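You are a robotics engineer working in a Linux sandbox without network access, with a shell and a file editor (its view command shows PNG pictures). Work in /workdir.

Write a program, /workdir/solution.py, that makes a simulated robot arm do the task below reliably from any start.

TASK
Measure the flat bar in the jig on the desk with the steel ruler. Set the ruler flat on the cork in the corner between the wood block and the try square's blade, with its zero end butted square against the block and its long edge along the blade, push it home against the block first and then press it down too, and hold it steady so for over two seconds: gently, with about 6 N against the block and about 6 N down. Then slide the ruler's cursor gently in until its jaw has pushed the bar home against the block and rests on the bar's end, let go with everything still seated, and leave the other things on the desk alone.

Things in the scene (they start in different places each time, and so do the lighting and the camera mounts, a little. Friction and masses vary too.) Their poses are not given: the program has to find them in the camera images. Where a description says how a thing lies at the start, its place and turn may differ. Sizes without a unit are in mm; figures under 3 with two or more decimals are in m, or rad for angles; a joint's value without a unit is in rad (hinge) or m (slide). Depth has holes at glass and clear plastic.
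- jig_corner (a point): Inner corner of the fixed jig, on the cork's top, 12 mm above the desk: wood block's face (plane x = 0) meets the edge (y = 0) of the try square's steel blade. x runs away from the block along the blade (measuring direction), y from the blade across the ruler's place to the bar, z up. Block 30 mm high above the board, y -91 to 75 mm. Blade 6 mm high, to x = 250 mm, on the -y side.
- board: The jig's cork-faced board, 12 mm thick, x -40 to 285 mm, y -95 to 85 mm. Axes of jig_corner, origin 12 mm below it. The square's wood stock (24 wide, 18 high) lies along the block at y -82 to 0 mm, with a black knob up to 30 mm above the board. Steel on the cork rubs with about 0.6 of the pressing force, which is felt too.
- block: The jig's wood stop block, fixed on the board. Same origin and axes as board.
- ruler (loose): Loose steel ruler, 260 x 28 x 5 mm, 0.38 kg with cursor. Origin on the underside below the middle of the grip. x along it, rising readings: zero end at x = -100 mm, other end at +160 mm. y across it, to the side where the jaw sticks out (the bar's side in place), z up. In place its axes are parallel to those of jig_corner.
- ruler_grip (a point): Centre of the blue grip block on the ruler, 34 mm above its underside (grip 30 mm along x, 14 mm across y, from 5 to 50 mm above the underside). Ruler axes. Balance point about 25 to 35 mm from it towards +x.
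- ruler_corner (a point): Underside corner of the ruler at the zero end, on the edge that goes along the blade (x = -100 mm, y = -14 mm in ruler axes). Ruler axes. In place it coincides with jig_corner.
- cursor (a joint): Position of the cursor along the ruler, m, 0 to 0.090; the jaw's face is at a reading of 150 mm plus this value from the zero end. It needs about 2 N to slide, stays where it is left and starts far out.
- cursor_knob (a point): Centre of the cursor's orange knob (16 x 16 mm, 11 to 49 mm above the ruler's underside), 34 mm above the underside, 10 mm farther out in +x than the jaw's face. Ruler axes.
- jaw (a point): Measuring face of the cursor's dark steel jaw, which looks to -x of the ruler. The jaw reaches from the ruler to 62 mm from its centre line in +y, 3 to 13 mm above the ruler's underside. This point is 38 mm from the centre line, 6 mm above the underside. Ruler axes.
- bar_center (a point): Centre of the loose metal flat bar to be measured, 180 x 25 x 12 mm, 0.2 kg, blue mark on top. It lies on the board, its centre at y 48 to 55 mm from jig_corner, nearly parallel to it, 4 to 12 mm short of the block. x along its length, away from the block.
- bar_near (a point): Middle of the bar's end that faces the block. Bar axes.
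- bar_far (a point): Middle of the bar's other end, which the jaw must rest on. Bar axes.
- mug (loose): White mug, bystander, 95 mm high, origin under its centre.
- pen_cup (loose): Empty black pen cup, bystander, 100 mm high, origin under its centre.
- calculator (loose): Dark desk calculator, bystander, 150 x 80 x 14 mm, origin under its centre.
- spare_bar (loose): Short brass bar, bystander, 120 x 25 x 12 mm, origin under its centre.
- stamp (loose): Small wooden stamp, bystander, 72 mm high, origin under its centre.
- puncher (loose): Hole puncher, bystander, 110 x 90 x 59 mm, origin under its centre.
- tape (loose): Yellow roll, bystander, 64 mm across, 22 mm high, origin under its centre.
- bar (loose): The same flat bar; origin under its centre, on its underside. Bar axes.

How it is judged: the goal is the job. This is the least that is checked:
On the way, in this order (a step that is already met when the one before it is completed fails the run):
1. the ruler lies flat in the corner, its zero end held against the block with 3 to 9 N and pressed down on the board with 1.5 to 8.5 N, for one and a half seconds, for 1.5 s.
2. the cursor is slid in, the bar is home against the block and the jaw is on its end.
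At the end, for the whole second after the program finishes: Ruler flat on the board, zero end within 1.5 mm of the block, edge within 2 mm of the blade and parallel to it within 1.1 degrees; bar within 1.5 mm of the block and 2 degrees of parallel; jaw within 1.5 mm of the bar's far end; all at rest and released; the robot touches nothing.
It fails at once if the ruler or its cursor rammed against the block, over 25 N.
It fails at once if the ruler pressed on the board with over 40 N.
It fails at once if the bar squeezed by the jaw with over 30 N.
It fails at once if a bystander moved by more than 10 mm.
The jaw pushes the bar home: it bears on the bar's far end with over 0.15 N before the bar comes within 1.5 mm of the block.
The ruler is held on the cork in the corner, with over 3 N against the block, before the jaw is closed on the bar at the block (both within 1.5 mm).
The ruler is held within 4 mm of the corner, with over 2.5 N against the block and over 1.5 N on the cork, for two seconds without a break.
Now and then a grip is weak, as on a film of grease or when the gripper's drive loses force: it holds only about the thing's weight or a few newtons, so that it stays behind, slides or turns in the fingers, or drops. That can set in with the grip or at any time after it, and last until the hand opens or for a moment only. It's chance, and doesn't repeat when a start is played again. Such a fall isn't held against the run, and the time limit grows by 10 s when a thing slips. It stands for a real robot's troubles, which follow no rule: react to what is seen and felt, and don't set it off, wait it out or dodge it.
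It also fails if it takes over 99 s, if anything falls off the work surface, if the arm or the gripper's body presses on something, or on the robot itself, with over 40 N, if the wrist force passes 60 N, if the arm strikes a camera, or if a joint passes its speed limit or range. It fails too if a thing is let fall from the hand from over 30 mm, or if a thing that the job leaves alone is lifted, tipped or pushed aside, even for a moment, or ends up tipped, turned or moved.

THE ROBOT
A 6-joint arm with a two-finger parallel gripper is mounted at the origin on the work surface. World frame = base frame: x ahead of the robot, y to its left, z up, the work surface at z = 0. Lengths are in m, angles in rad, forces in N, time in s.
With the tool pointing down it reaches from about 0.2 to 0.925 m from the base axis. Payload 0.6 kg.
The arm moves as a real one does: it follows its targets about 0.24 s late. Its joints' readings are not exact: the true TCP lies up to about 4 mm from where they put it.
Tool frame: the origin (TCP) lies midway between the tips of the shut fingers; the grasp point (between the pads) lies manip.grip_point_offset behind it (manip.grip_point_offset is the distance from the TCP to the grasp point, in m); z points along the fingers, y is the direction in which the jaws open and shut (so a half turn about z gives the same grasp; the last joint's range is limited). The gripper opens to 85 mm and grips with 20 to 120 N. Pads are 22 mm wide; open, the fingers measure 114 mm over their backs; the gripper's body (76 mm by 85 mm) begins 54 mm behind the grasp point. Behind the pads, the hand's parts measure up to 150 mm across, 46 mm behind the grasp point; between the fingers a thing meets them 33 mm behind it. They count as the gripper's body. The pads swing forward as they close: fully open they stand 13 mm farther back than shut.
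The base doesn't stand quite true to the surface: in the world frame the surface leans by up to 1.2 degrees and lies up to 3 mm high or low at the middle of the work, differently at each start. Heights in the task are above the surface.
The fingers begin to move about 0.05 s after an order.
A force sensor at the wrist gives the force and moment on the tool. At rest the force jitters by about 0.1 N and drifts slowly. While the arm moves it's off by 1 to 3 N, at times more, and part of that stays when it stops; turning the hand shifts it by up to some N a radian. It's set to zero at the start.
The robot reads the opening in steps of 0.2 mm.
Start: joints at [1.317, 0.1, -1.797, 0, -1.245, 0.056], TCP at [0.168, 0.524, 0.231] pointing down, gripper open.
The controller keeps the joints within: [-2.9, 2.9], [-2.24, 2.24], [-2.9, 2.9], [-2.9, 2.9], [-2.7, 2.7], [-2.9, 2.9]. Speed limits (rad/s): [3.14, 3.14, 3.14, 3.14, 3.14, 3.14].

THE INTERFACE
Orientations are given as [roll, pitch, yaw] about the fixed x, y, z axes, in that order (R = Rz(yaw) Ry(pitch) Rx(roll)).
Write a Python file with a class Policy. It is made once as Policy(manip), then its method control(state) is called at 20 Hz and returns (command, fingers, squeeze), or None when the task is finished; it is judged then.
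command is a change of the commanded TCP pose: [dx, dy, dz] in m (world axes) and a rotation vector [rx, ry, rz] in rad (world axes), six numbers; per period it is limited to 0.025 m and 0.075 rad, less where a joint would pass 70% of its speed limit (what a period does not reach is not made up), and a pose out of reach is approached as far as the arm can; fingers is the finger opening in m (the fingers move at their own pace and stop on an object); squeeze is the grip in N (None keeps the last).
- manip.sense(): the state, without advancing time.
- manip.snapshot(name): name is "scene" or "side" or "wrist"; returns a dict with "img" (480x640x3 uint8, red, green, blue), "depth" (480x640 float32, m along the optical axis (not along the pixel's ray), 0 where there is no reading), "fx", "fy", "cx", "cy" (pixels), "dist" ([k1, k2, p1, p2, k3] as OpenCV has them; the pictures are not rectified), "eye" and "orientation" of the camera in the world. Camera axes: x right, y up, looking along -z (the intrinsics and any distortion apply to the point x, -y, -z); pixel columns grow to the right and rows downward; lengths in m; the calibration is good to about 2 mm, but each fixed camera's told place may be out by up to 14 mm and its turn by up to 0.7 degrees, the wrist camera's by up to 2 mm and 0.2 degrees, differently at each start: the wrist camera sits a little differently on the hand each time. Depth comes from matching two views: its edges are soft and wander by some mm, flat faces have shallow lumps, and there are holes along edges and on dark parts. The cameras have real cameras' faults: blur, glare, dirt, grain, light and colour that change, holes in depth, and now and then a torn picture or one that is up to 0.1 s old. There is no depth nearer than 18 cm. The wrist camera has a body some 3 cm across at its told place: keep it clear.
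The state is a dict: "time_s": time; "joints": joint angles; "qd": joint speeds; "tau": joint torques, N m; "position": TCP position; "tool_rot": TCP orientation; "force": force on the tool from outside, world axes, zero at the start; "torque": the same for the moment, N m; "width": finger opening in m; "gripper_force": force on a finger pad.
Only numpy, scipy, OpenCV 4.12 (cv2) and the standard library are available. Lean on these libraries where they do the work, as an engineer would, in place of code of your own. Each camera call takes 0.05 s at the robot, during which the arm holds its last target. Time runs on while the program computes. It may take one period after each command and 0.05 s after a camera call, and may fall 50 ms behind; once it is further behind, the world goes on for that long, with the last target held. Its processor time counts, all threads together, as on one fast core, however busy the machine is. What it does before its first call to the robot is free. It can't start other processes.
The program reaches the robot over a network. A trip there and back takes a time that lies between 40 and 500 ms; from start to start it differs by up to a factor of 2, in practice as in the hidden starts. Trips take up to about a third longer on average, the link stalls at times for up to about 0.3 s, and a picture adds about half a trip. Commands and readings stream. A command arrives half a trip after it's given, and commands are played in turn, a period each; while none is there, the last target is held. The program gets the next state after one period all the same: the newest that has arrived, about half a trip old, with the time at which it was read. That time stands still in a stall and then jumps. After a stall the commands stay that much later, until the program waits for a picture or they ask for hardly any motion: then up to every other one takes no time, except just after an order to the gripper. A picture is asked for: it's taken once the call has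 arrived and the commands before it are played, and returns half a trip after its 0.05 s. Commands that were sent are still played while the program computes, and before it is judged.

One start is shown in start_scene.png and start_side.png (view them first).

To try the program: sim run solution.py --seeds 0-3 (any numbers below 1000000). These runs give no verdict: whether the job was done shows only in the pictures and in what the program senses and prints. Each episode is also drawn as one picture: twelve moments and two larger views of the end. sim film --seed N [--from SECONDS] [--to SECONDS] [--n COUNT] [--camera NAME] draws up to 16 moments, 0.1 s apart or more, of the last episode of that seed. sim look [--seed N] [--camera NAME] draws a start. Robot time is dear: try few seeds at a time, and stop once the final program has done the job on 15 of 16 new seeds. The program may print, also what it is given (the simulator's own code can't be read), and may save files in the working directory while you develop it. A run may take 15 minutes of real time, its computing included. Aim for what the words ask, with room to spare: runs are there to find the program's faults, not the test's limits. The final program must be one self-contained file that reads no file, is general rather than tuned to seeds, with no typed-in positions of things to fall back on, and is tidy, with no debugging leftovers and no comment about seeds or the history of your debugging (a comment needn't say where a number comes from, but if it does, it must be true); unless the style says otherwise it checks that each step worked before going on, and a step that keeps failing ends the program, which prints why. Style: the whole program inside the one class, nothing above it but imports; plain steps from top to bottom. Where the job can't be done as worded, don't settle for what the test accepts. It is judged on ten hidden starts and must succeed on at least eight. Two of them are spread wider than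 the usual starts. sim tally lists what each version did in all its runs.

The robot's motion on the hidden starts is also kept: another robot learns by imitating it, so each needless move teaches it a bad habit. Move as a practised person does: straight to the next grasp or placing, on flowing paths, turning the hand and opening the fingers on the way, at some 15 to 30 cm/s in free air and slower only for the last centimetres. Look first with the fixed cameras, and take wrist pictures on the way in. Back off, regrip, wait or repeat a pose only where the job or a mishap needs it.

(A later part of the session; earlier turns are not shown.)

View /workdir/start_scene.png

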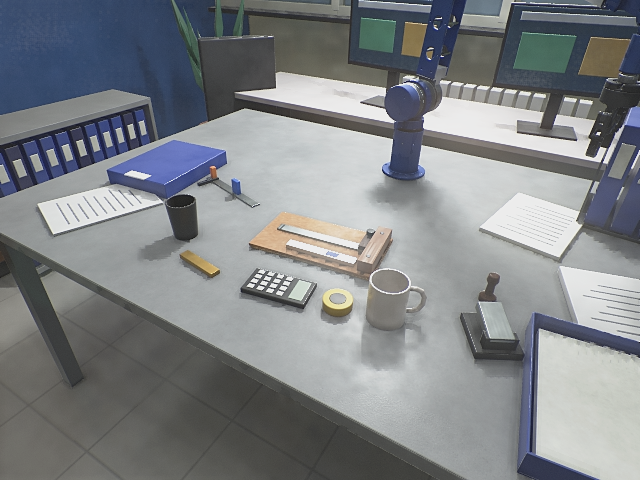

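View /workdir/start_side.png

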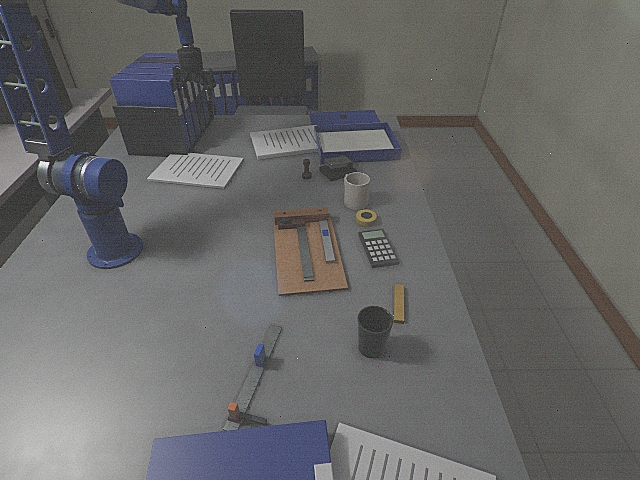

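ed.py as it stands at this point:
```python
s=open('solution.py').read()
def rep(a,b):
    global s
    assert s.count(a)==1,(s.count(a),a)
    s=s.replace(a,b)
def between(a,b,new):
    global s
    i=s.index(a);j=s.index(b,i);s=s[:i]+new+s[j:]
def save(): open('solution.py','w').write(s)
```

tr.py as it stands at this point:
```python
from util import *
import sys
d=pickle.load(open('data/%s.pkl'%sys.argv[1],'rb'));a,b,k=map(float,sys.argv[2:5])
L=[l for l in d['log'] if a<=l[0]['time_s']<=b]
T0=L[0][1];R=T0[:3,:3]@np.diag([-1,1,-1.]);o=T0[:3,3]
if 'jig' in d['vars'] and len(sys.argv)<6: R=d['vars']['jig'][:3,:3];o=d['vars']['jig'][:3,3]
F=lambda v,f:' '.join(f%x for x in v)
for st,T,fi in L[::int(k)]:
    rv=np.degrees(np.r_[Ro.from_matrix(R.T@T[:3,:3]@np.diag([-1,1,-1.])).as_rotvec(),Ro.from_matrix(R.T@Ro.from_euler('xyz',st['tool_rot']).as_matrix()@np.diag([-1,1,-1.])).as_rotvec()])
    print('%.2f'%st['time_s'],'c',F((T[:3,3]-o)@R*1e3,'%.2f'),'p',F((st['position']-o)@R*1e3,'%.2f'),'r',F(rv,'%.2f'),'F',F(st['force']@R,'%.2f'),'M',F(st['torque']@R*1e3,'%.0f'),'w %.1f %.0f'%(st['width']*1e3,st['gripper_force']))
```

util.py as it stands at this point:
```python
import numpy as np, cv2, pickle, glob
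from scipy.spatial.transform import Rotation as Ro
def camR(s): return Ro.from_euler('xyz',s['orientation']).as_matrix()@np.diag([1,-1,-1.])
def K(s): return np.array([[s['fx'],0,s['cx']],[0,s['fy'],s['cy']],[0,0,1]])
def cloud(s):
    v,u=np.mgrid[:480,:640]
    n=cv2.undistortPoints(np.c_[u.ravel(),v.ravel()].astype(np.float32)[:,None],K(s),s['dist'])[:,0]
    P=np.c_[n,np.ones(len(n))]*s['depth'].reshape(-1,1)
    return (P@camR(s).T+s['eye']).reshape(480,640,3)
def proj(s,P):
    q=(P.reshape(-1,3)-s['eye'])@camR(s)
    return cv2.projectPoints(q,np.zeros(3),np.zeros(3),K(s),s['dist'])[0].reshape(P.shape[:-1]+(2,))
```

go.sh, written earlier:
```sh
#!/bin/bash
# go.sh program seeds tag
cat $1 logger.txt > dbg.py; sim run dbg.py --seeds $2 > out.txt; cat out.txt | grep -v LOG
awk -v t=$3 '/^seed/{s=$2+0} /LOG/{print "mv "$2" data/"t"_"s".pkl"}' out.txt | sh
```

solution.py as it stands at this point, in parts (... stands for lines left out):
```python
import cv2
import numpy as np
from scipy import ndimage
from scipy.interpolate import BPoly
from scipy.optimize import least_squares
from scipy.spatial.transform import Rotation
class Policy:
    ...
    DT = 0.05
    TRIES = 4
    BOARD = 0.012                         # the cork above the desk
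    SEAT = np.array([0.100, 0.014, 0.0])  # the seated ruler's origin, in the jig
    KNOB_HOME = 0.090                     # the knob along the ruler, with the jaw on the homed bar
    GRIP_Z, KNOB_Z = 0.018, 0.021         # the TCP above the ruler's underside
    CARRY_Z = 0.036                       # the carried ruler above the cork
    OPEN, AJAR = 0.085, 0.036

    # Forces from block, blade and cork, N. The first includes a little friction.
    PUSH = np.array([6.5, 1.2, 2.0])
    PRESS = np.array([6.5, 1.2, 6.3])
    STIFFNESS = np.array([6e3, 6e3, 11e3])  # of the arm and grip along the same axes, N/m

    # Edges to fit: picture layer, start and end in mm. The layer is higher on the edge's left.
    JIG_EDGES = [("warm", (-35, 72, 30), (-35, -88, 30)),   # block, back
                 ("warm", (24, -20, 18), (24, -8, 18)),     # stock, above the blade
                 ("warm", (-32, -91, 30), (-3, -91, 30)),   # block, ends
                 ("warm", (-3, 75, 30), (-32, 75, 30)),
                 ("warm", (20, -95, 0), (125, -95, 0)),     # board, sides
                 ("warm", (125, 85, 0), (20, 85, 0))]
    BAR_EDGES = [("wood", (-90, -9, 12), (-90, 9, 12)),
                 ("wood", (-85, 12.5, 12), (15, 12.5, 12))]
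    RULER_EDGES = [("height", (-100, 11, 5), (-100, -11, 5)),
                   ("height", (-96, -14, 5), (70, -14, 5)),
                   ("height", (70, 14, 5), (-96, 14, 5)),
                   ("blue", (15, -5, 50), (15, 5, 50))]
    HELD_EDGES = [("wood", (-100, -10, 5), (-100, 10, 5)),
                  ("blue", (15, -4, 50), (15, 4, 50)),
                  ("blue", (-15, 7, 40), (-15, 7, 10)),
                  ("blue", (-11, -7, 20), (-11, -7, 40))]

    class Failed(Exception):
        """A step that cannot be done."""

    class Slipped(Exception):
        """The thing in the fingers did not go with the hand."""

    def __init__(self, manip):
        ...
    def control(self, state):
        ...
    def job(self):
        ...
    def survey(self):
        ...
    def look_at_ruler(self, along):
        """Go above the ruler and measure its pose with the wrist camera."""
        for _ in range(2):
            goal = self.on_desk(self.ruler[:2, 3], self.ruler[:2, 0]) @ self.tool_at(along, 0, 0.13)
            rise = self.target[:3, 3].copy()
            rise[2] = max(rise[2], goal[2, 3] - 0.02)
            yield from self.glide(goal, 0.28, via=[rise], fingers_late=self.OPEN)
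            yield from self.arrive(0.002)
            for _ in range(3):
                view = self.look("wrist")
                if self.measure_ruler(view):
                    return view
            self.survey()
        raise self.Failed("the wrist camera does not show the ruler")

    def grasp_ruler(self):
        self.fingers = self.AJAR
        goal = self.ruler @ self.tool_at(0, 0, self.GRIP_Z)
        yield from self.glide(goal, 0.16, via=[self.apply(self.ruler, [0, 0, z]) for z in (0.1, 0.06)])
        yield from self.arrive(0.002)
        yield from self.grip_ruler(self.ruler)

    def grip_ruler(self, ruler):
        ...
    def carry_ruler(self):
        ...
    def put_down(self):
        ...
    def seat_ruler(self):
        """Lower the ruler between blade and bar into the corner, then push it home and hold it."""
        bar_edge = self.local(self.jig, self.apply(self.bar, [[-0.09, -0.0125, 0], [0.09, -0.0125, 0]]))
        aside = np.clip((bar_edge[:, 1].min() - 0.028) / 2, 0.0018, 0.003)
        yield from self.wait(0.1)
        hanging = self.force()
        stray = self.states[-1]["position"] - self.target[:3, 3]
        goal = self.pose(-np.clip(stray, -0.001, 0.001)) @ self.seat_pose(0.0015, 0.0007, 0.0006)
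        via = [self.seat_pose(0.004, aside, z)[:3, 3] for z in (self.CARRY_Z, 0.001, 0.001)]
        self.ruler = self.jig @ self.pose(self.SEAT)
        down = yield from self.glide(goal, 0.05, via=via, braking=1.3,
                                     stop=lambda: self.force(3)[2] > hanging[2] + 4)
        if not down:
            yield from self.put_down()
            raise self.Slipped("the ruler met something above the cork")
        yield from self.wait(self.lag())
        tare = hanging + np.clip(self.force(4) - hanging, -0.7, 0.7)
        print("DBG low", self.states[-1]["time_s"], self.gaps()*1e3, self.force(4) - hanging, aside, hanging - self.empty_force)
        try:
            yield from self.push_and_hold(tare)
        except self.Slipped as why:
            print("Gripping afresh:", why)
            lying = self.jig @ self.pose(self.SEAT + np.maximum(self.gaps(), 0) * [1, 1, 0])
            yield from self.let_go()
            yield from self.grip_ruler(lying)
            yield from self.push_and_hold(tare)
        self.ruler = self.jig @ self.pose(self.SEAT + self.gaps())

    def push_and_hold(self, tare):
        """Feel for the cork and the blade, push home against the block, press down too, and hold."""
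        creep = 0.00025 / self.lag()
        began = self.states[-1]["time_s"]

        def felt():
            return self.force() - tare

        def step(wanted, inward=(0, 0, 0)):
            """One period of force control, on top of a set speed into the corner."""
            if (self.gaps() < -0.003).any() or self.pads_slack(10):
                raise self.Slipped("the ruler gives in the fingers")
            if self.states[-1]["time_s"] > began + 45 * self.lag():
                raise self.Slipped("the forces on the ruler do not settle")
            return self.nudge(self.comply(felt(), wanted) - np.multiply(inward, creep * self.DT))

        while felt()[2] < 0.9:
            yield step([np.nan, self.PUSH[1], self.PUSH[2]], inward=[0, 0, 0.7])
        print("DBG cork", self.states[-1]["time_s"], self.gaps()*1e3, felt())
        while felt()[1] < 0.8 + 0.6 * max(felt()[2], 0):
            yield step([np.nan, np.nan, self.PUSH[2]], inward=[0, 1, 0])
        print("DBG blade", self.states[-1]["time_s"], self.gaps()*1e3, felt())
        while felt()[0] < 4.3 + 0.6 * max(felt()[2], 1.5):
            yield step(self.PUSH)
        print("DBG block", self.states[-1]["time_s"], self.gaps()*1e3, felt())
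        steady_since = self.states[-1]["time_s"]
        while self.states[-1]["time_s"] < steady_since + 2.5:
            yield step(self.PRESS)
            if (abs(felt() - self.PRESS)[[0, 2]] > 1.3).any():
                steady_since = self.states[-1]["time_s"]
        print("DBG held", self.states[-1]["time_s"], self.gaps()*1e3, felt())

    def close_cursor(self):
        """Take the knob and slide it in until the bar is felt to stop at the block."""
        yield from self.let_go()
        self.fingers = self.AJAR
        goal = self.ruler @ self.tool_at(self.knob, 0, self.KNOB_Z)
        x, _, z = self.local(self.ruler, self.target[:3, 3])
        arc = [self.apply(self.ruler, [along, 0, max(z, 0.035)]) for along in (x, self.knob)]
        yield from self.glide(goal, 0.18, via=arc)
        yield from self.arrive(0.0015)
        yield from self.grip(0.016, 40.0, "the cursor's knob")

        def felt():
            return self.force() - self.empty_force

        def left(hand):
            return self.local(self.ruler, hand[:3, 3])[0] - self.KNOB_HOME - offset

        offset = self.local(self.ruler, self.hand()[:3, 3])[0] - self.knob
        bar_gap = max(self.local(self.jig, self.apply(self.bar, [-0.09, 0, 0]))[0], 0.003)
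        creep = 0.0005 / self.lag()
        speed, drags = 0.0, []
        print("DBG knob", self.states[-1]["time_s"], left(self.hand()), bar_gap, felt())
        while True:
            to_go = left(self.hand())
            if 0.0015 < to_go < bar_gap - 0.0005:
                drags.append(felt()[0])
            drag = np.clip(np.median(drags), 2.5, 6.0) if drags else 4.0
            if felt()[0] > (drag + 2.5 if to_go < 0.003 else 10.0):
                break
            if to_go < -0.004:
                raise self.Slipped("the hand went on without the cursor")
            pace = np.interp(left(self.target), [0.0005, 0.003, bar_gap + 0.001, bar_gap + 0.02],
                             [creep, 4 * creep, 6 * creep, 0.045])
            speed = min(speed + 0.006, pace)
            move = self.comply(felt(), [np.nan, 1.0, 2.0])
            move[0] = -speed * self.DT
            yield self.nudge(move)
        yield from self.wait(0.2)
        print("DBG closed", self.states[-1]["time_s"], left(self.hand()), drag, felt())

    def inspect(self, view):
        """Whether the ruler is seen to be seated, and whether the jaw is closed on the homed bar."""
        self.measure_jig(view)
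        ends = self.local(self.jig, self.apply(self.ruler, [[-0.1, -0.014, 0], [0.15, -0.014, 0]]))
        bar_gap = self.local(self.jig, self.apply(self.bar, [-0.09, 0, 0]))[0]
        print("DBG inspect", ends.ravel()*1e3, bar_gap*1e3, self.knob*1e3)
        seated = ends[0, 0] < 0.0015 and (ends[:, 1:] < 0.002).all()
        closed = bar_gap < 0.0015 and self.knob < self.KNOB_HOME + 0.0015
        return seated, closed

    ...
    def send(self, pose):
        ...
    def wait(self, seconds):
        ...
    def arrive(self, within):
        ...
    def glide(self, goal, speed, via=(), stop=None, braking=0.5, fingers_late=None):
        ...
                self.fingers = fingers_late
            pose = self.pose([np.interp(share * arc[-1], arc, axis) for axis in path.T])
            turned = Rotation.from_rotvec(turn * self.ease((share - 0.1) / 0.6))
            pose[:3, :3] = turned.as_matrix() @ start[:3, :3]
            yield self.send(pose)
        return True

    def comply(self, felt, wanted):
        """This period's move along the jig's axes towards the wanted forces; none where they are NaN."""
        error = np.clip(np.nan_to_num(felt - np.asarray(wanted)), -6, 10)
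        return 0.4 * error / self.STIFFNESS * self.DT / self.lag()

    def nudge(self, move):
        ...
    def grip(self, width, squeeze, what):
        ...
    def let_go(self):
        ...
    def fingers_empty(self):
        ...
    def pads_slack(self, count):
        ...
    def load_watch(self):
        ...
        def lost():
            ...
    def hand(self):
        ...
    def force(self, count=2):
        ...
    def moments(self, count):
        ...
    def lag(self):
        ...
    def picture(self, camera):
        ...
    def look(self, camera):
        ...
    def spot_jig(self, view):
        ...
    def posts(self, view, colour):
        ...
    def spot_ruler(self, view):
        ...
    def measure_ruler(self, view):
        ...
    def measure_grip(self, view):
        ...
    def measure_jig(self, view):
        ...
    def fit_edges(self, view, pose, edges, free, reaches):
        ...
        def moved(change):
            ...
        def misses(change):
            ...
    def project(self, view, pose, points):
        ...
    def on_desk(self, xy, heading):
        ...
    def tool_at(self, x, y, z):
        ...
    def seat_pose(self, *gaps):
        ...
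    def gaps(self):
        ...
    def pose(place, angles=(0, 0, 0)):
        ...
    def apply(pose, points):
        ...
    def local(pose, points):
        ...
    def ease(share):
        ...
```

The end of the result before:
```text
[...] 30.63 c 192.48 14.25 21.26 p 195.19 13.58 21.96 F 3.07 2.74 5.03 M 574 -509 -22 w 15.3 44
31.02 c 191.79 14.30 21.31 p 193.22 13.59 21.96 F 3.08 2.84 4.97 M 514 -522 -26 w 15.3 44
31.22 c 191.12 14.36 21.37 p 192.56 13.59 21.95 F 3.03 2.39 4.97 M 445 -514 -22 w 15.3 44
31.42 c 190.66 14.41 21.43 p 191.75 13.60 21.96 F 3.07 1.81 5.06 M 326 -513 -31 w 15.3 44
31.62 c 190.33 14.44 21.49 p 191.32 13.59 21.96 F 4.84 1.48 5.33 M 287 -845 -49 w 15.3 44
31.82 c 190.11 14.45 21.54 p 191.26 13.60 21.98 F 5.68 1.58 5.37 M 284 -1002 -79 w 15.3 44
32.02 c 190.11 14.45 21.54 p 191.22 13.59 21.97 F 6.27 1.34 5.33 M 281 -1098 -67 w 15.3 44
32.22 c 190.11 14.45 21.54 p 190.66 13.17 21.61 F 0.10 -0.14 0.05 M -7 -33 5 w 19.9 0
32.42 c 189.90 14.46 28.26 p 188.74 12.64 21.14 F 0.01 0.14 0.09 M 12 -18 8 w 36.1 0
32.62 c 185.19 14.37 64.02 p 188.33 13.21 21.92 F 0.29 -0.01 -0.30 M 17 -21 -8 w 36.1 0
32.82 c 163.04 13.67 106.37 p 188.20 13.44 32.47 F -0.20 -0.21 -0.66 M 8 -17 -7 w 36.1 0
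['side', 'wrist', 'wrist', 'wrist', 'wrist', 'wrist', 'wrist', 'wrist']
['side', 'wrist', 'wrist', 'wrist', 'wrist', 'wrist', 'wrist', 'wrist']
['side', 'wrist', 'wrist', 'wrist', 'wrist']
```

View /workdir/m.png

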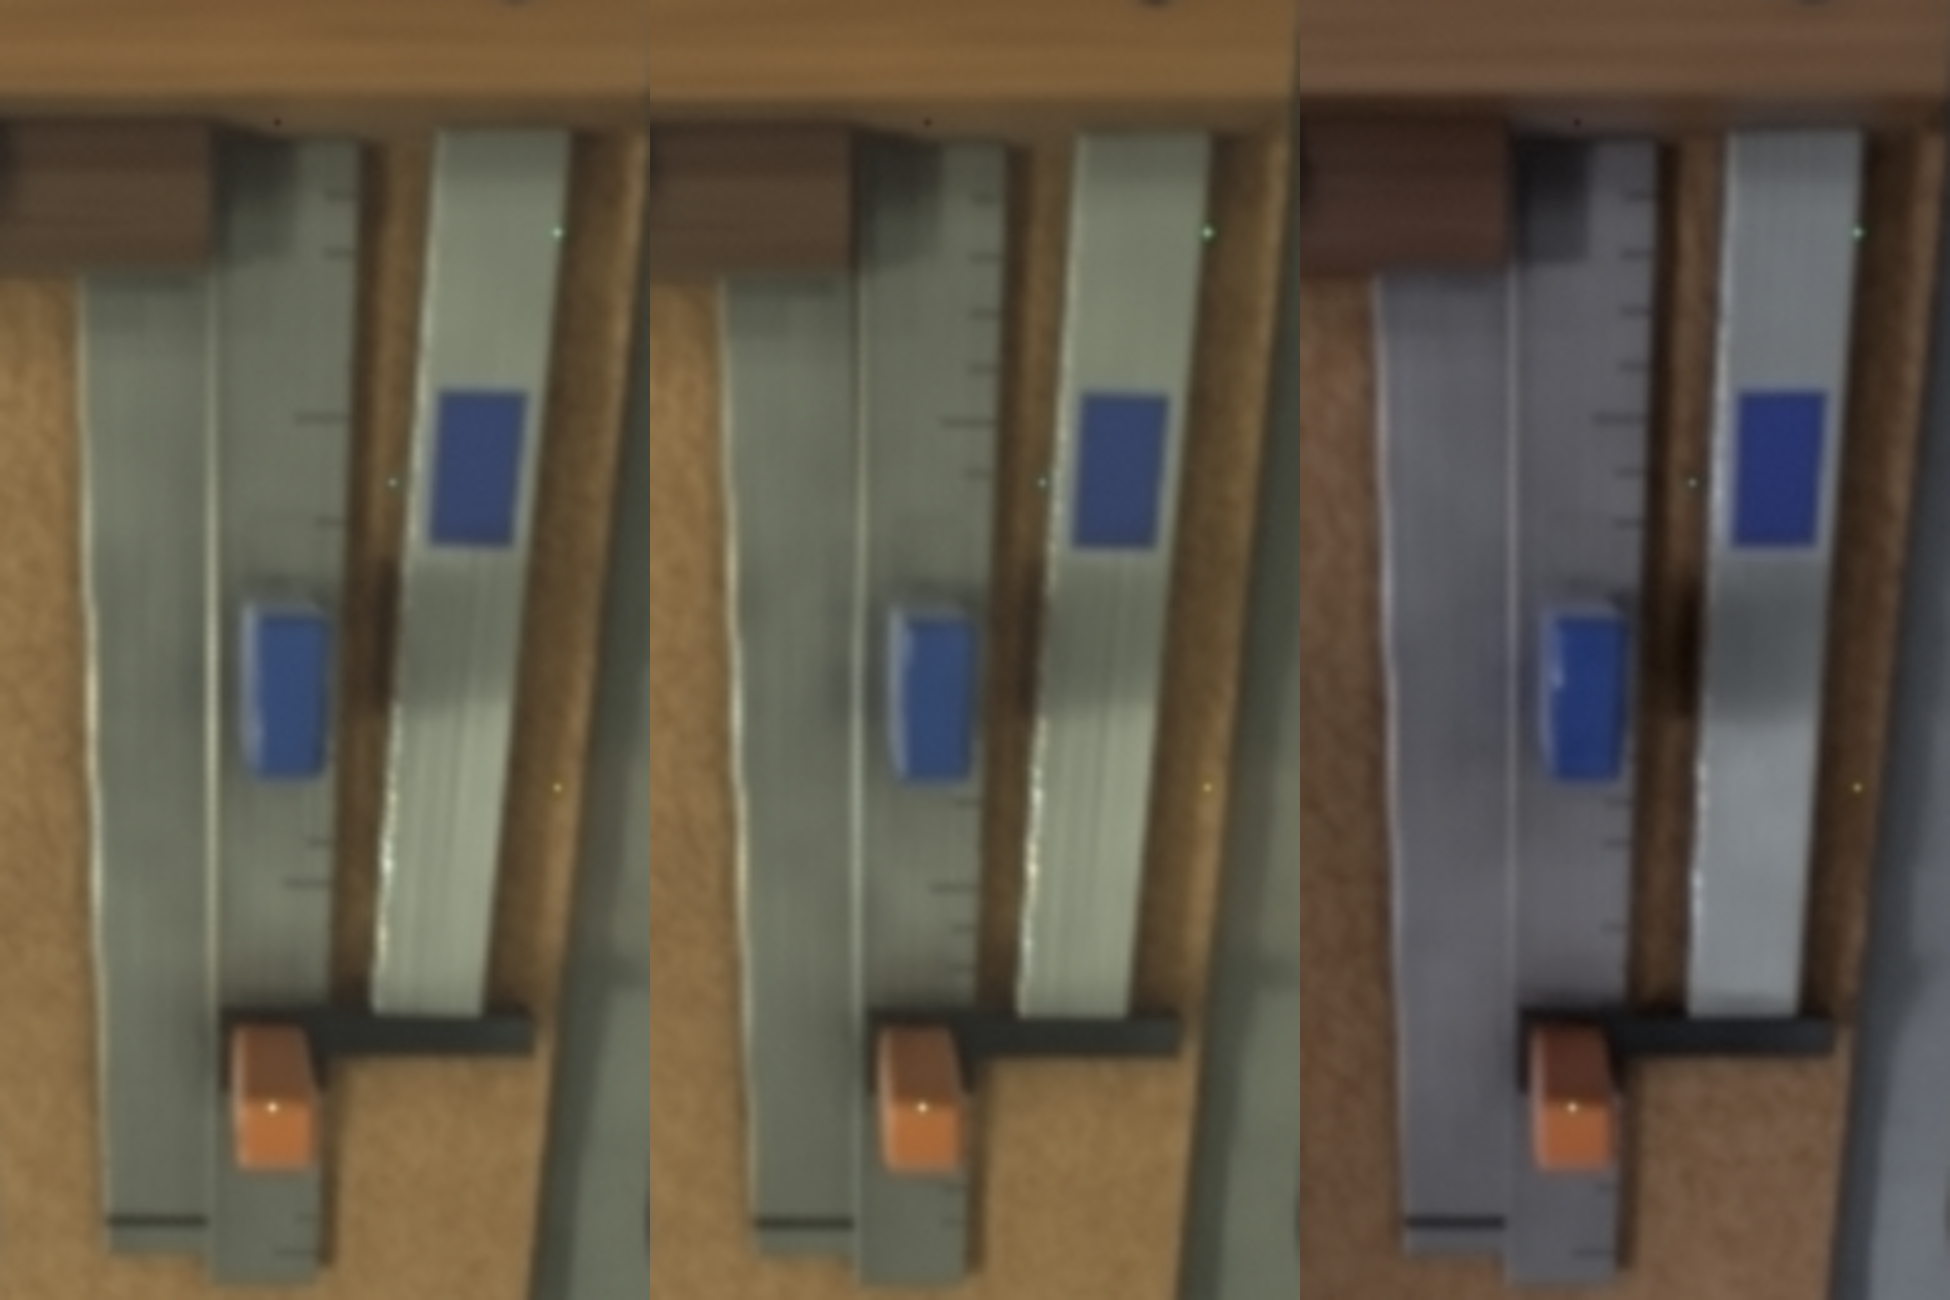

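```bash
cd /workdir; python3 - <<'E'
from ed import *
between('    # Forces from block','    class Failed','''    # Wanted forces from block, blade and cork: (least, most) in N, or FREE.
    # What is felt from the block includes up to 2 N of friction on the cork.
    FREE = (np.nan, np.nan)
    LAY = np.array([FREE, (0.3, 3.0), (1.8, 4.0)])
    PUSH = np.array([(6.6, 8.0), (0.3, 3.0), (1.8, 4.0)])
    PRESS = np.array([(6.4, 7.8), (0.0, 3.0), (6.0, 7.4)])
    SLIDE = np.array([FREE, (0.0, 3.5), (0.0, 6.0)])
    STIFFNESS = np.array([3.5e3, 7e3, 11e3])  # of the arm and grip along the same axes, N/m

    # Edges to fit: picture layer, start and end in mm. The layer is higher on the edge's left.
    # In the pictures, edges lie about half a millimetre inside the things.
    JIG_EDGES = [("warm", (-35.5, 72, 30), (-35.5, -88, 30)),  # block, back
                 ("warm", (23.5, -20, 18), (23.5, -8, 18)),    # stock, above the blade
                 ("warm", (-32, -90.5, 30), (-3, -90.5, 30)),  # block, ends
                 ("warm", (-3, 74.5, 30), (-32, 74.5, 30)),
                 ("warm", (20, -95, 0), (125, -95, 0)),        # board, sides
                 ("warm", (125, 85, 0), (20, 85, 0))]
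    BAR_EDGES = [("wood", (-89.5, -9, 12), (-89.5, 9, 12)),    # near end
                 ("wood", (-85, 12, 12), (15, 12, 12))]        # outer side
    RULER_EDGES = [("height", (-99.5, 11, 5), (-99.5, -11, 5)),  # zero end
                   ("height", (-96, -14, 5), (70, -14, 5)),      # sides
                   ("height", (70, 14, 5), (-96, 14, 5)),
                   ("blue", (14.3, -5, 50), (14.3, 5, 50))]      # grip, back
    HELD_EDGES = [("wood", (-99.5, -10, 5), (-99.5, 10, 5)),   # zero end
                  ("blue", (14.3, -4, 50), (14.3, 4, 50)),     # grip, back
                  ("blue", (-15, 6.5, 40), (-15, 6.5, 10)),    # grip, sides
                  ("blue", (-11, -6.5, 20), (-11, -6.5, 40))]

''')
rep("self.seat_pose(0.0015, 0.0007, 0.0006)","self.seat_pose(0.0018, 0.0002, 0.0004)")
between("        def step(wanted","    def close_cursor",'''        def step(bands, sinking=0.0):
            if (self.gaps() < -0.003).any() or self.pads_slack(10):
                raise self.Slipped("the ruler gives in the fingers")
            if self.states[-1]["time_s"] > began + 45 * self.lag():
                raise self.Slipped("the forces on the ruler do not settle")
            return self.nudge(self.comply(felt(), bands) - [0, 0, sinking * self.DT])

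        while felt()[2] < 1.2:
            yield step(self.LAY, sinking=0.0001 / self.lag())
        print("DBG cork", self.states[-1]["time_s"], self.gaps()*1e3, felt())
        while felt()[0] < self.PUSH[0, 0] - 0.5:
            yield step(self.PUSH)
        print("DBG block", self.states[-1]["time_s"], self.gaps()*1e3, felt())
        steady_since = self.states[-1]["time_s"]
        while self.states[-1]["time_s"] < steady_since + 2.5:
            yield step(self.PRESS)
            if (abs(felt() - self.PRESS.mean(1))[[0, 2]] > 1.3).any():
                steady_since = self.states[-1]["time_s"]
        F = np.array([s["force"] for s in self.states[-50:]]) @ self.jig[:3, :3] - tare # DBG
        print("DBG held", self.states[-1]["time_s"], self.gaps()*1e3, F.min(0), F.mean(0), F.max(0))

''')
rep("        creep = 0.00025 / self.lag()\n","")
rep("Feel for the cork and the blade, push home","Lay the ruler lightly on the cork, push it home")
between("    def comply","    def nudge",'''    def comply(self, felt, bands):
        """This period's move along the jig's axes that brings the forces into their bands.

        Within a band nothing moves, so that the arm does not hunt through the play in its joints.
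        """
        outside = (felt < bands[:, 0]) | (felt > bands[:, 1])
        error = np.where(outside, felt - bands.mean(1), 0)
        return 0.4 * np.clip(error, -6, 10) / self.STIFFNESS * self.DT / self.lag()

''')
rep('''        yield from self.arrive(0.0015)
''','''        yield from self.arrive(0.003)
''')
rep('''        yield from self.arrive(0.002)
        yield from self.grip_ruler''','''        yield from self.arrive(0.003)
        yield from self.grip_ruler''')
rep('bar_gap*1e3, self.knob*1e3)','bar_gap*1e3, self.knob*1e3, np.degrees(self.bar[:3,0]@self.jig[:3,1]))')
rep('left(self.hand()), bar_gap, felt())','left(self.hand()), bar_gap, felt(), np.degrees(self.bar[:3,0]@self.jig[:3,1]))')
save()
E
cat > short.sh <<'E'
grep -vE "DBG (fit|face|knob seen)|printed:|drawn" | sed -E 's/([0-9]\.[0-9]{4})[0-9]+/\1/g; s/peaks \(.*\)://'
E
./go.sh solution.py 4-7 c | sh short.sh
```

```text
seed 4: ran (20.92 s, 0.17 s of it while the program computed)
   {'wrist_N': 7.45, 'joint_speed': 0.28}
    DBG grip [ 0.14 -0.13  0.04] 0.2084 226
    DBG low 11.4917 [1.2  0.18 0.5 ] [-0.18 -0.15 -0.05] 0.003 [ 0.01 -0.01 -3.64]
    DBG cork 12.5917 [1.15 0.08 0.1 ] [-0.05  0.25  1.32]
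    DBG block 14.8917 [-0.71 -0.35  0.08] [6.17 2.37 6.08]
    DBG held 17.3917 [-0.73 -0.41  0.08] [6.26 2.17 5.74] [6.65 2.38 6.08] [6.9  2.58 6.26]
    DBG knob 19.5417 0.0384 0.0089 [-1.31  0.98  1.31] -1.2998
    Traceback (most recent call last):
      File "/workdir/dbg.py", line 658, in control
        try: r = _P.control(s, st)
                 ~~~~~~~~~~^^^^^^^
      File "/workdir/dbg.py", line 77, in control
        return next(self.steps, None)
      File "/workdir/dbg.py", line 99, in job
        yield from self.close_cursor()
      File "/workdir/dbg.py", line 268, in close_cursor
        move = self.comply(felt(), [np.nan, 1.0, 2.0])
      File "/workdir/dbg.py", line 329, in comply
        outside = (felt < bands[:, 0]) | (felt > bands[:, 1])
                          ~~~~~^^^^^^
    TypeError: list indices must be integers or slices, not tuple
    
seed 5: ran (23.63 s, 0.23 s of it while the program computed)
   {'wrist_N': 7.59, 'joint_speed': 0.27}
    DBG grip [ 0.4   0.51 -0.03] 0.0154 172
    DBG low 12.3667 [1.39 0.22 0.48] [-0.11  0.02  0.2 ] 0.003 [ 0.34 -0.16 -3.68]
    DBG cork 13.675 [1.28 0.06 0.06] [0.2  0.13 1.34]
    DBG block 16.6167 [-0.59 -0.42  0.03] [6.14 2.55 5.12]
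    DBG held 19.8667 [-0.59 -0.42  0.03] [6.66 2.02 5.41] [6.8  2.28 6.  ] [6.93 2.63 6.28]
    DBG knob 22.2167 0.0387 0.0046 [-0.45  0.91  1.49] -1.7633
    Traceback (most recent call last):
      File "/workdir/dbg.py", line 658, in control
        try: r = _P.control(s, st)
                 ~~~~~~~~~~^^^^^^^
      File "/workdir/dbg.py", line 77, in control
        return next(self.steps, None)
      File "/workdir/dbg.py", line 99, in job
        yield from self.close_cursor()
      File "/workdir/dbg.py", line 268, in close_cursor
        move = self.comply(felt(), [np.nan, 1.0, 2.0])
      File "/workdir/dbg.py", line 329, in comply
        outside = (felt < bands[:, 0]) | (felt > bands[:, 1])
                          ~~~~~^^^^^^
    TypeError: list indices must be integers or slices, not tuple
    
seed 6: ran (26.92 s, 0.25 s of it while the program computed)
   {'wrist_N': 7.39, 'joint_speed': 0.38}
    DBG grip [ 0.35  0.56 -0.33] 0.1696 232
    DBG low 13.0917 [1.47 0.38 0.16] [0.13 0.36 0.29] 0.003 [ 0.06 -0.19 -3.72]
    DBG cork 14.8417 [ 1.32  0.14 -0.02] [-0.46  0.01  1.72]
    DBG block 17.3417 [-0.51 -0.33 -0.06] [6.1  2.12 4.85]
    DBG held 23.3417 [-0.48 -0.34 -0.06] [6.41 1.6  5.34] [6.53 1.82 5.88] [6.64 2.12 6.28]
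    DBG knob 25.5417 0.0525 0.0064 [-0.82  0.04  0.73] -0.8017
    Traceback (most recent call last):
      File "/workdir/dbg.py", line 658, in control
        try: r = _P.control(s, st)
                 ~~~~~~~~~~^^^^^^^
      File "/workdir/dbg.py", line 77, in control
        return next(self.steps, None)
      File "/workdir/dbg.py", line 99, in job
        yield from self.close_cursor()
      File "/workdir/dbg.py", line 268, in close_cursor
        move = self.comply(felt(), [np.nan, 1.0, 2.0])
      File "/workdir/dbg.py", line 329, in comply
        outside = (felt < bands[:, 0]) | (felt > bands[:, 1])
                          ~~~~~^^^^^^
    TypeError: list indices must be integers or slices, not tuple
    
seed 7: ran (22.04 s, 0.23 s of it while the program computed)
   {'wrist_N': 7.22, 'joint_speed': 0.32}
    DBG grip [ 0.09 -0.62 -0.11] -0.0037 283
    DBG low 12.2917 [1.61 0.39 0.6 ] [-0.02  0.09 -0.01] 0.003 [ 0.16  0.09 -3.8 ]
    DBG cork 13.4917 [1.34 0.04 0.05] [0.05 0.21 1.38]
    DBG block 15.9417 [-0.52 -0.4   0.02] [6.1  1.84 6.38]
    DBG held 18.4417 [-0.5  -0.47  0.02] [6.02 1.65 5.96] [6.51 1.87 6.21] [6.76 1.98 6.43]
    DBG knob 20.6417 0.0329 0.0063 [-0.57  1.15  2.03] 0.9016
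    Traceback (most recent call last):
      File "/workdir/dbg.py", line 658, in control
        try: r = _P.control(s, st)
                 ~~~~~~~~~~^^^^^^^
      File "/workdir/dbg.py", line 77, in control
        return next(self.steps, None)
      File "/workdir/dbg.py", line 99, in job
        yield from self.close_cursor()
      File "/workdir/dbg.py", line 268, in close_cursor
        move = self.comply(felt(), [np.nan, 1.0, 2.0])
      File "/workdir/dbg.py", line 329, in comply
        outside = (felt < bands[:, 0]) | (felt > bands[:, 1])
                          ~~~~~^^^^^^
    TypeError: list indices must be integers or slices, not tuple
    
4 run
```

```bash
cd /workdir; sed -i 's/self.comply(felt(), \[np.nan, 1.0, 2.0\])/self.comply(felt(), self.SLIDE)/' solution.py; python3 tr.py c_4 11.4 16 3 | sed 's/ r .* F/ F/'; echo; python3 tr.py c_7 13 17 3 | sed 's/ r .* F/ F/';echo; python3 tr.py c_6 13 22 5 | sed 's/ r .* F/ F/'; python3 -c "
from util import *
np.set_printoptions(precision=2,suppress=True)
d=pickle.load(open('data/c_7.pkl','rb'));L=[l[0] for l in d['log'] if 11.5<l[0]['time_s']<16.5]
for s in L[::5]: print(s['time_s'],(s['joints']-L[-1]['joints'])*1e3,s['tau'])"
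```

```text
11.44 c 101.21 14.21 19.16 p 101.21 14.36 19.60 F -0.05 -0.02 -3.61 M 14 146 -1 w 12.8 80
11.58 c 101.21 14.17 19.07 p 101.22 14.29 19.51 F -0.02 0.01 -3.58 M 10 149 -10 w 12.8 80
11.74 c 101.21 14.13 18.98 p 101.21 14.26 19.47 F -0.10 -0.01 -3.50 M 12 151 4 w 12.8 80
11.89 c 101.21 14.09 18.90 p 101.19 14.23 19.42 F -0.06 0.17 -3.47 M 23 138 -1 w 12.8 80
12.04 c 101.21 14.06 18.81 p 101.17 14.22 19.36 F -0.07 0.15 -3.47 M 22 126 -6 w 12.8 80
12.19 c 101.21 14.02 18.73 p 101.19 14.20 19.29 F -0.11 0.09 -3.25 M 26 97 10 w 12.8 80
12.34 c 101.21 13.98 18.65 p 101.16 14.19 19.23 F -0.27 0.20 -2.93 M 35 73 8 w 12.8 80
12.49 c 101.21 13.95 18.57 p 101.15 14.20 19.19 F -0.15 0.24 -2.77 M 50 50 21 w 12.8 80
12.64 c 101.02 13.91 18.53 p 101.14 14.21 19.17 F -0.10 0.06 -1.96 M 45 30 2 w 12.8 80
12.79 c 100.72 13.87 18.53 p 101.15 14.19 19.15 F 0.11 0.15 -0.93 M 27 -28 23 w 12.8 80
12.93 c 100.43 13.83 18.53 p 101.13 14.21 19.17 F 0.72 0.02 -0.49 M 34 -118 16 w 12.8 80
13.09 c 100.14 13.79 18.55 p 101.13 14.19 19.14 F 1.96 -0.27 1.41 M 2 -274 8 w 12.8 80
13.24 c 99.89 13.75 18.59 p 100.91 14.19 19.15 F 2.15 0.24 2.54 M 121 -354 -17 w 12.8 81
13.39 c 99.64 13.75 18.65 p 100.64 14.13 19.13 F 2.47 0.58 3.80 M 193 -423 -12 w 12.8 81
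13.54 c 99.42 13.75 18.73 p 100.29 14.10 19.14 F 2.85 0.35 4.37 M 125 -481 -21 w 12.8 81
13.69 c 99.20 13.71 18.81 p 99.95 14.07 19.12 F 2.94 0.25 4.75 M 112 -491 -48 w 12.8 81
13.84 c 98.99 13.70 18.89 p 99.65 14.05 19.13 F 3.06 0.60 4.56 M 140 -478 -30 w 12.8 81
13.99 c 98.78 13.70 18.97 p 99.33 14.00 19.13 F 3.52 1.11 4.14 M 278 -595 2 w 12.8 81
14.14 c 98.61 13.70 19.05 p 99.33 13.98 19.12 F 4.07 1.69 3.61 M 387 -690 4 w 12.8 81
14.28 c 98.48 13.70 19.11 p 99.29 13.94 19.13 F 5.00 2.18 3.13 M 487 -803 17 w 12.8 81
14.44 c 98.38 13.70 19.16 p 99.29 13.89 19.12 F 5.44 2.35 2.92 M 520 -889 -12 w 12.8 81
14.59 c 98.29 13.70 19.22 p 99.30 13.85 19.12 F 5.80 2.21 2.73 M 511 -917 -20 w 12.8 81
14.74 c 98.22 13.70 19.27 p 99.27 13.81 19.13 F 6.02 2.21 2.61 M 524 -970 -47 w 12.8 81
14.89 c 98.17 13.70 19.31 p 99.28 13.79 19.15 F 6.24 2.40 2.33 M 538 -1002 -44 w 12.8 81
15.04 c 98.13 13.70 19.29 p 99.26 13.75 19.13 F 6.37 2.51 2.34 M 549 -1021 -68 w 12.8 81
15.19 c 98.13 13.70 19.28 p 99.27 13.73 19.14 F 6.55 2.52 2.14 M 560 -1049 -73 w 12.8 81
15.34 c 98.13 13.70 19.27 p 99.27 13.74 19.14 F 6.65 2.55 2.42 M 571 -1060 -55 w 12.8 81
15.49 c 98.13 13.70 19.26 p 99.27 13.73 19.14 F 6.52 2.42 2.42 M 552 -1055 -59 w 12.8 81
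15.64 c 98.13 13.70 19.26 p 99.28 13.73 19.13 F 6.48 2.44 2.53 M 545 -1065 -61 w 12.8 81
15.79 c 98.13 13.70 19.26 p 99.27 13.73 19.14 F 6.67 2.28 2.65 M 549 -1068 -64 w 12.8 81
15.94 c 98.13 13.70 19.26 p 99.27 13.72 19.13 F 6.78 2.38 2.62 M 541 -1068 -60 w 12.8 81

13.05 c 101.50 14.54 18.62 p 101.46 14.72 18.90 F -0.11 0.11 -3.14 M 15 49 6 w 12.8 79
13.19 c 101.50 14.50 18.54 p 101.45 14.69 18.85 F -0.00 0.19 -3.13 M 42 36 21 w 12.8 79
13.34 c 101.50 14.47 18.47 p 101.43 14.67 18.79 F 0.03 0.21 -2.81 M 45 12 29 w 12.8 80
13.49 c 101.41 14.44 18.41 p 101.42 14.66 18.75 F 0.01 0.24 -2.13 M 50 -12 31 w 12.8 80
13.64 c 101.12 14.40 18.40 p 101.43 14.66 18.75 F 0.00 0.06 -1.58 M 40 -43 34 w 12.8 80
13.78 c 100.84 14.36 18.40 p 101.41 14.67 18.74 F 0.59 0.16 -1.08 M 41 -118 31 w 12.8 80
13.94 c 100.56 14.33 18.40 p 101.29 14.65 18.74 F 0.99 0.17 0.28 M 87 -189 -9 w 12.8 80
14.10 c 100.27 14.30 18.43 p 101.10 14.60 18.72 F 1.33 0.48 1.66 M 135 -250 5 w 12.8 80
14.24 c 100.00 14.30 18.47 p 100.87 14.50 18.72 F 1.67 0.24 3.03 M 146 -313 -2 w 12.8 80
14.38 c 99.75 14.27 18.54 p 100.55 14.48 18.70 F 1.96 -0.04 3.80 M 46 -355 -22 w 12.8 81
14.53 c 99.51 14.23 18.61 p 100.16 14.51 18.73 F 2.04 -0.09 4.17 M 51 -377 -15 w 12.8 81
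14.69 c 99.26 14.19 18.69 p 99.83 14.49 18.71 F 2.22 0.04 4.23 M 93 -376 -13 w 12.8 81
14.84 c 99.02 14.16 18.76 p 99.61 14.45 18.71 F 2.51 0.48 4.06 M 171 -432 -16 w 12.8 81
14.99 c 98.81 14.16 18.83 p 99.60 14.46 18.73 F 3.12 0.71 3.96 M 243 -513 -8 w 12.8 81
15.14 c 98.63 14.16 18.90 p 99.58 14.44 18.72 F 3.82 1.27 3.45 M 338 -638 1 w 12.8 81
15.28 c 98.49 14.16 18.97 p 99.55 14.39 18.72 F 4.93 1.63 3.47 M 414 -778 -19 w 12.8 81
15.44 c 98.40 14.16 19.03 p 99.53 14.32 18.73 F 5.41 1.89 3.09 M 444 -863 -38 w 12.8 81
15.59 c 98.32 14.16 19.09 p 99.54 14.28 18.72 F 5.69 1.61 3.14 M 436 -892 -58 w 12.8 81
15.74 c 98.26 14.16 19.14 p 99.54 14.27 18.72 F 5.94 1.74 2.87 M 448 -923 -78 w 12.8 81
15.89 c 98.19 14.16 19.20 p 99.52 14.22 18.73 F 6.13 1.79 2.67 M 466 -972 -82 w 12.8 81
16.04 c 98.15 14.16 19.20 p 99.54 14.22 18.72 F 5.99 1.96 2.54 M 473 -953 -83 w 12.8 80
16.19 c 98.10 14.16 19.20 p 99.54 14.19 18.72 F 6.04 1.94 2.28 M 487 -956 -96 w 12.8 80
16.34 c 98.06 14.16 19.20 p 99.53 14.18 18.74 F 6.42 2.00 2.47 M 483 -998 -117 w 12.8 80
16.48 c 98.05 14.16 19.20 p 99.54 14.17 18.73 F 6.16 1.96 2.54 M 474 -975 -100 w 12.8 80
16.64 c 98.03 14.16 19.20 p 99.55 14.16 18.72 F 6.41 1.83 2.40 M 470 -997 -103 w 12.8 80
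16.79 c 98.03 14.16 19.20 p 99.53 14.17 18.73 F 6.43 1.83 2.54 M 475 -1011 -99 w 12.8 80
16.94 c 98.03 14.16 19.20 p 99.54 14.16 18.71 F 6.57 1.79 2.59 M 475 -1019 -102 w 12.8 80

13.03 c 101.38 13.66 19.17 p 101.51 13.85 18.97 F -0.17 -0.68 -3.35 M 7 48 -3 w 12.8 80
13.29 c 101.38 13.60 19.03 p 101.43 13.74 18.92 F -0.14 -0.44 -3.11 M 27 36 20 w 12.8 80
13.53 c 101.38 13.54 18.89 p 101.37 13.61 18.99 F -0.25 -0.35 -3.31 M 18 58 19 w 12.8 80
13.78 c 101.38 13.49 18.75 p 101.37 13.60 18.96 F -0.20 -0.56 -3.18 M 17 67 15 w 12.8 80
14.04 c 101.38 13.43 18.62 p 101.36 13.59 18.90 F -0.32 -0.49 -2.92 M 30 75 5 w 12.8 80
14.29 c 101.38 13.37 18.49 p 101.36 13.59 18.83 F -0.48 -0.53 -2.76 M 40 55 19 w 12.8 80
14.54 c 101.38 13.31 18.37 p 101.36 13.55 18.76 F -0.68 -0.46 -2.38 M 31 67 17 w 12.8 80
14.59 c 101.38 13.27 18.30 p 101.35 13.56 18.74 F -0.69 -0.37 -2.15 M 27 60 22 w 12.8 80
15.04 c 100.91 13.20 18.29 p 101.35 13.57 18.74 F -0.67 -1.03 0.22 M -46 30 5 w 12.8 80
15.28 c 100.45 13.11 18.33 p 101.35 13.57 18.72 F 0.57 -1.36 2.16 M -120 -183 24 w 12.8 81
15.53 c 100.01 13.02 18.41 p 101.19 13.60 18.70 F 2.11 -1.12 3.43 M -58 -409 -5 w 12.8 81
15.79 c 99.61 12.96 18.51 p 100.47 13.59 18.72 F 2.11 -0.15 3.77 M 85 -427 -10 w 12.8 81
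16.03 c 99.22 12.96 18.61 p 99.87 13.46 18.71 F 2.17 0.03 3.85 M 148 -427 -3 w 12.8 81
16.29 c 98.85 12.96 18.72 p 99.55 13.38 18.73 F 3.04 0.45 3.55 M 230 -584 10 w 12.8 81
16.54 c 98.59 12.96 18.80 p 99.52 13.30 18.70 F 4.64 1.26 2.58 M 417 -831 -4 w 12.8 81
16.79 c 98.42 12.96 18.87 p 99.51 13.22 18.70 F 5.17 1.59 2.14 M 446 -933 -35 w 12.8 81
17.04 c 98.29 12.96 18.93 p 99.52 13.17 18.72 F 5.69 1.41 1.84 M 464 -1000 -51 w 12.8 81
17.28 c 98.20 12.96 18.97 p 99.52 13.12 18.72 F 5.92 1.46 1.58 M 475 -1030 -61 w 12.8 81
17.54 c 98.13 12.96 18.92 p 99.51 13.10 18.71 F 6.15 1.56 1.42 M 490 -1073 -72 w 12.8 81
17.79 c 98.08 12.96 18.87 p 99.53 13.09 18.72 F 6.35 1.63 1.32 M 486 -1096 -60 w 12.8 81
18.04 c 98.08 12.96 18.82 p 99.52 13.09 18.72 F 6.53 1.62 1.47 M 480 -1117 -76 w 12.8 81
18.29 c 98.08 12.96 18.78 p 99.51 13.08 18.72 F 6.54 1.66 1.34 M 480 -1116 -74 w 12.8 81
18.54 c 98.08 12.96 18.73 p 99.52 13.07 18.70 F 6.43 1.49 1.41 M 470 -1110 -61 w 12.8 81
18.78 c 98.08 12.96 18.68 p 99.49 13.09 18.71 F 6.47 1.61 1.45 M 482 -1109 -68 w 12.8 81
19.04 c 98.08 12.96 18.63 p 99.52 13.07 18.70 F 6.47 1.59 1.64 M 502 -1115 -67 w 12.8 81
19.29 c 98.08 12.96 18.59 p 99.50 13.07 18.71 F 6.36 1.59 1.67 M 497 -1114 -66 w 12.8 81
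19.54 c 98.08 12.96 18.55 p 99.52 13.08 18.71 F 6.42 1.67 1.73 M 503 -1117 -60 w 12.8 81
19.79 c 98.08 12.96 18.50 p 99.51 13.08 18.71 F 6.45 1.68 1.65 M 502 -1115 -70 w 12.8 81
20.04 c 98.08 12.96 18.46 p 99.52 13.08 18.71 F 6.40 1.65 1.74 M 495 -1112 -78 w 12.8 81
20.15 c 98.08 12.96 18.42 p 99.51 13.09 18.73 F 6.30 1.70 1.74 M 497 -1111 -74 w 12.8 81
20.54 c 98.08 12.96 18.39 p 99.53 13.08 18.71 F 6.45 1.38 1.93 M 467 -1108 -63 w 12.8 81
20.79 c 98.08 12.96 18.35 p 99.52 13.10 18.74 F 6.38 1.49 2.11 M 446 -1100 -66 w 12.8 81
21.03 c 98.08 12.96 18.32 p 99.52 13.07 18.70 F 6.49 1.37 2.05 M 437 -1105 -81 w 12.8 81
21.29 c 98.08 12.96 18.30 p 99.53 13.10 18.72 F 6.37 1.38 2.20 M 437 -1107 -77 w 12.8 81
21.54 c 98.08 12.96 18.27 p 99.52 13.09 18.72 F 6.39 1.30 2.30 M 417 -1098 -58 w 12.8 81
21.79 c 98.08 12.96 18.24 p 99.51 13.09 18.71 F 6.49 1.36 2.42 M 410 -1098 -61 w 12.8 81
11.65 [ -8.86  -6.04   2.99   1.04  -8.12 -11.31] [  0.69 -24.09  12.2   -0.32   0.05   0.06]
11.9 [ -7.94  -3.41   1.89   1.16  -3.64 -10.23] [  0.85 -23.31  11.8   -0.29   0.09   0.07]
12.1417 [-5.46 -1.82 -0.4   1.24 -0.17 -7.79] [  0.68 -23.51  12.    -0.29   0.1    0.08]
12.3917 [-4.06 -1.76 -1.34  1.24  0.97 -6.41] [  0.69 -23.31  11.91  -0.33   0.08   0.08]
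12.6417 [-3.85 -1.77 -1.59  1.23  1.24 -6.14] [  0.75 -23.02  11.88  -0.27   0.09   0.11]
12.8917 [-3.78 -1.59 -1.72  1.24  1.49 -6.12] [  0.75 -23.19  11.78  -0.29   0.09   0.1 ]
13.1417 [-3.72 -1.55 -1.88  1.22  1.84 -6.03] [  0.76 -22.98  11.6   -0.29   0.1    0.08]
13.3917 [-3.63 -1.5  -2.01  1.22  2.11 -5.97] [  0.77 -22.74  11.42  -0.28   0.09   0.08]
13.6417 [-3.64 -1.5  -2.09  1.2   2.23 -5.9 ] [  0.86 -22.22  11.09  -0.25   0.13   0.1 ]
13.8917 [-3.48 -1.48 -2.08  1.15  2.34 -5.44] [  1.33 -21.31  10.95  -0.25   0.21   0.09]
14.15 [-2.94 -1.41 -2.01  1.12  2.4  -4.79] [  1.71 -19.92  11.21  -0.21   0.19   0.06]
14.3833 [-2.16 -1.17 -1.72  1.09  2.37 -4.07] [  1.86 -19.11  11.21  -0.19   0.07   0.08]
14.65 [-1.26 -0.71 -0.99  1.1   2.15 -3.39] [  1.96 -18.88  10.92  -0.15   0.06   0.06]
14.8917 [-0.63 -0.52 -0.7   0.83  1.97 -2.71] [  2.3  -18.92  10.87   0.02  -0.04   0.06]
15.1417 [-0.46 -0.36 -0.5   0.49  1.59 -2.12] [  3.25 -19.13  11.     0.29  -0.11   0.08]
15.3917 [-0.24 -0.25 -0.33  0.38  1.05 -1.35] [  4.17 -19.37  11.27   0.52  -0.04   0.03]
15.65 [-0.14 -0.13 -0.17  0.15  0.64 -0.78] [  4.47 -19.56  11.52   0.62  -0.04  -0.  ]
15.8917 [-0.08 -0.09 -0.11  0.17  0.34 -0.45] [  4.64 -19.74  11.63   0.58  -0.02  -0.02]
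16.1417 [ 0.   -0.05 -0.08  0.04  0.18 -0.16] [  4.67 -19.91  11.77   0.65  -0.04  -0.03]
16.3917 [ 0.    0.01 -0.01  0.03  0.04 -0.01] [  4.85 -19.92  11.81   0.63   0.02  -0.02]
```

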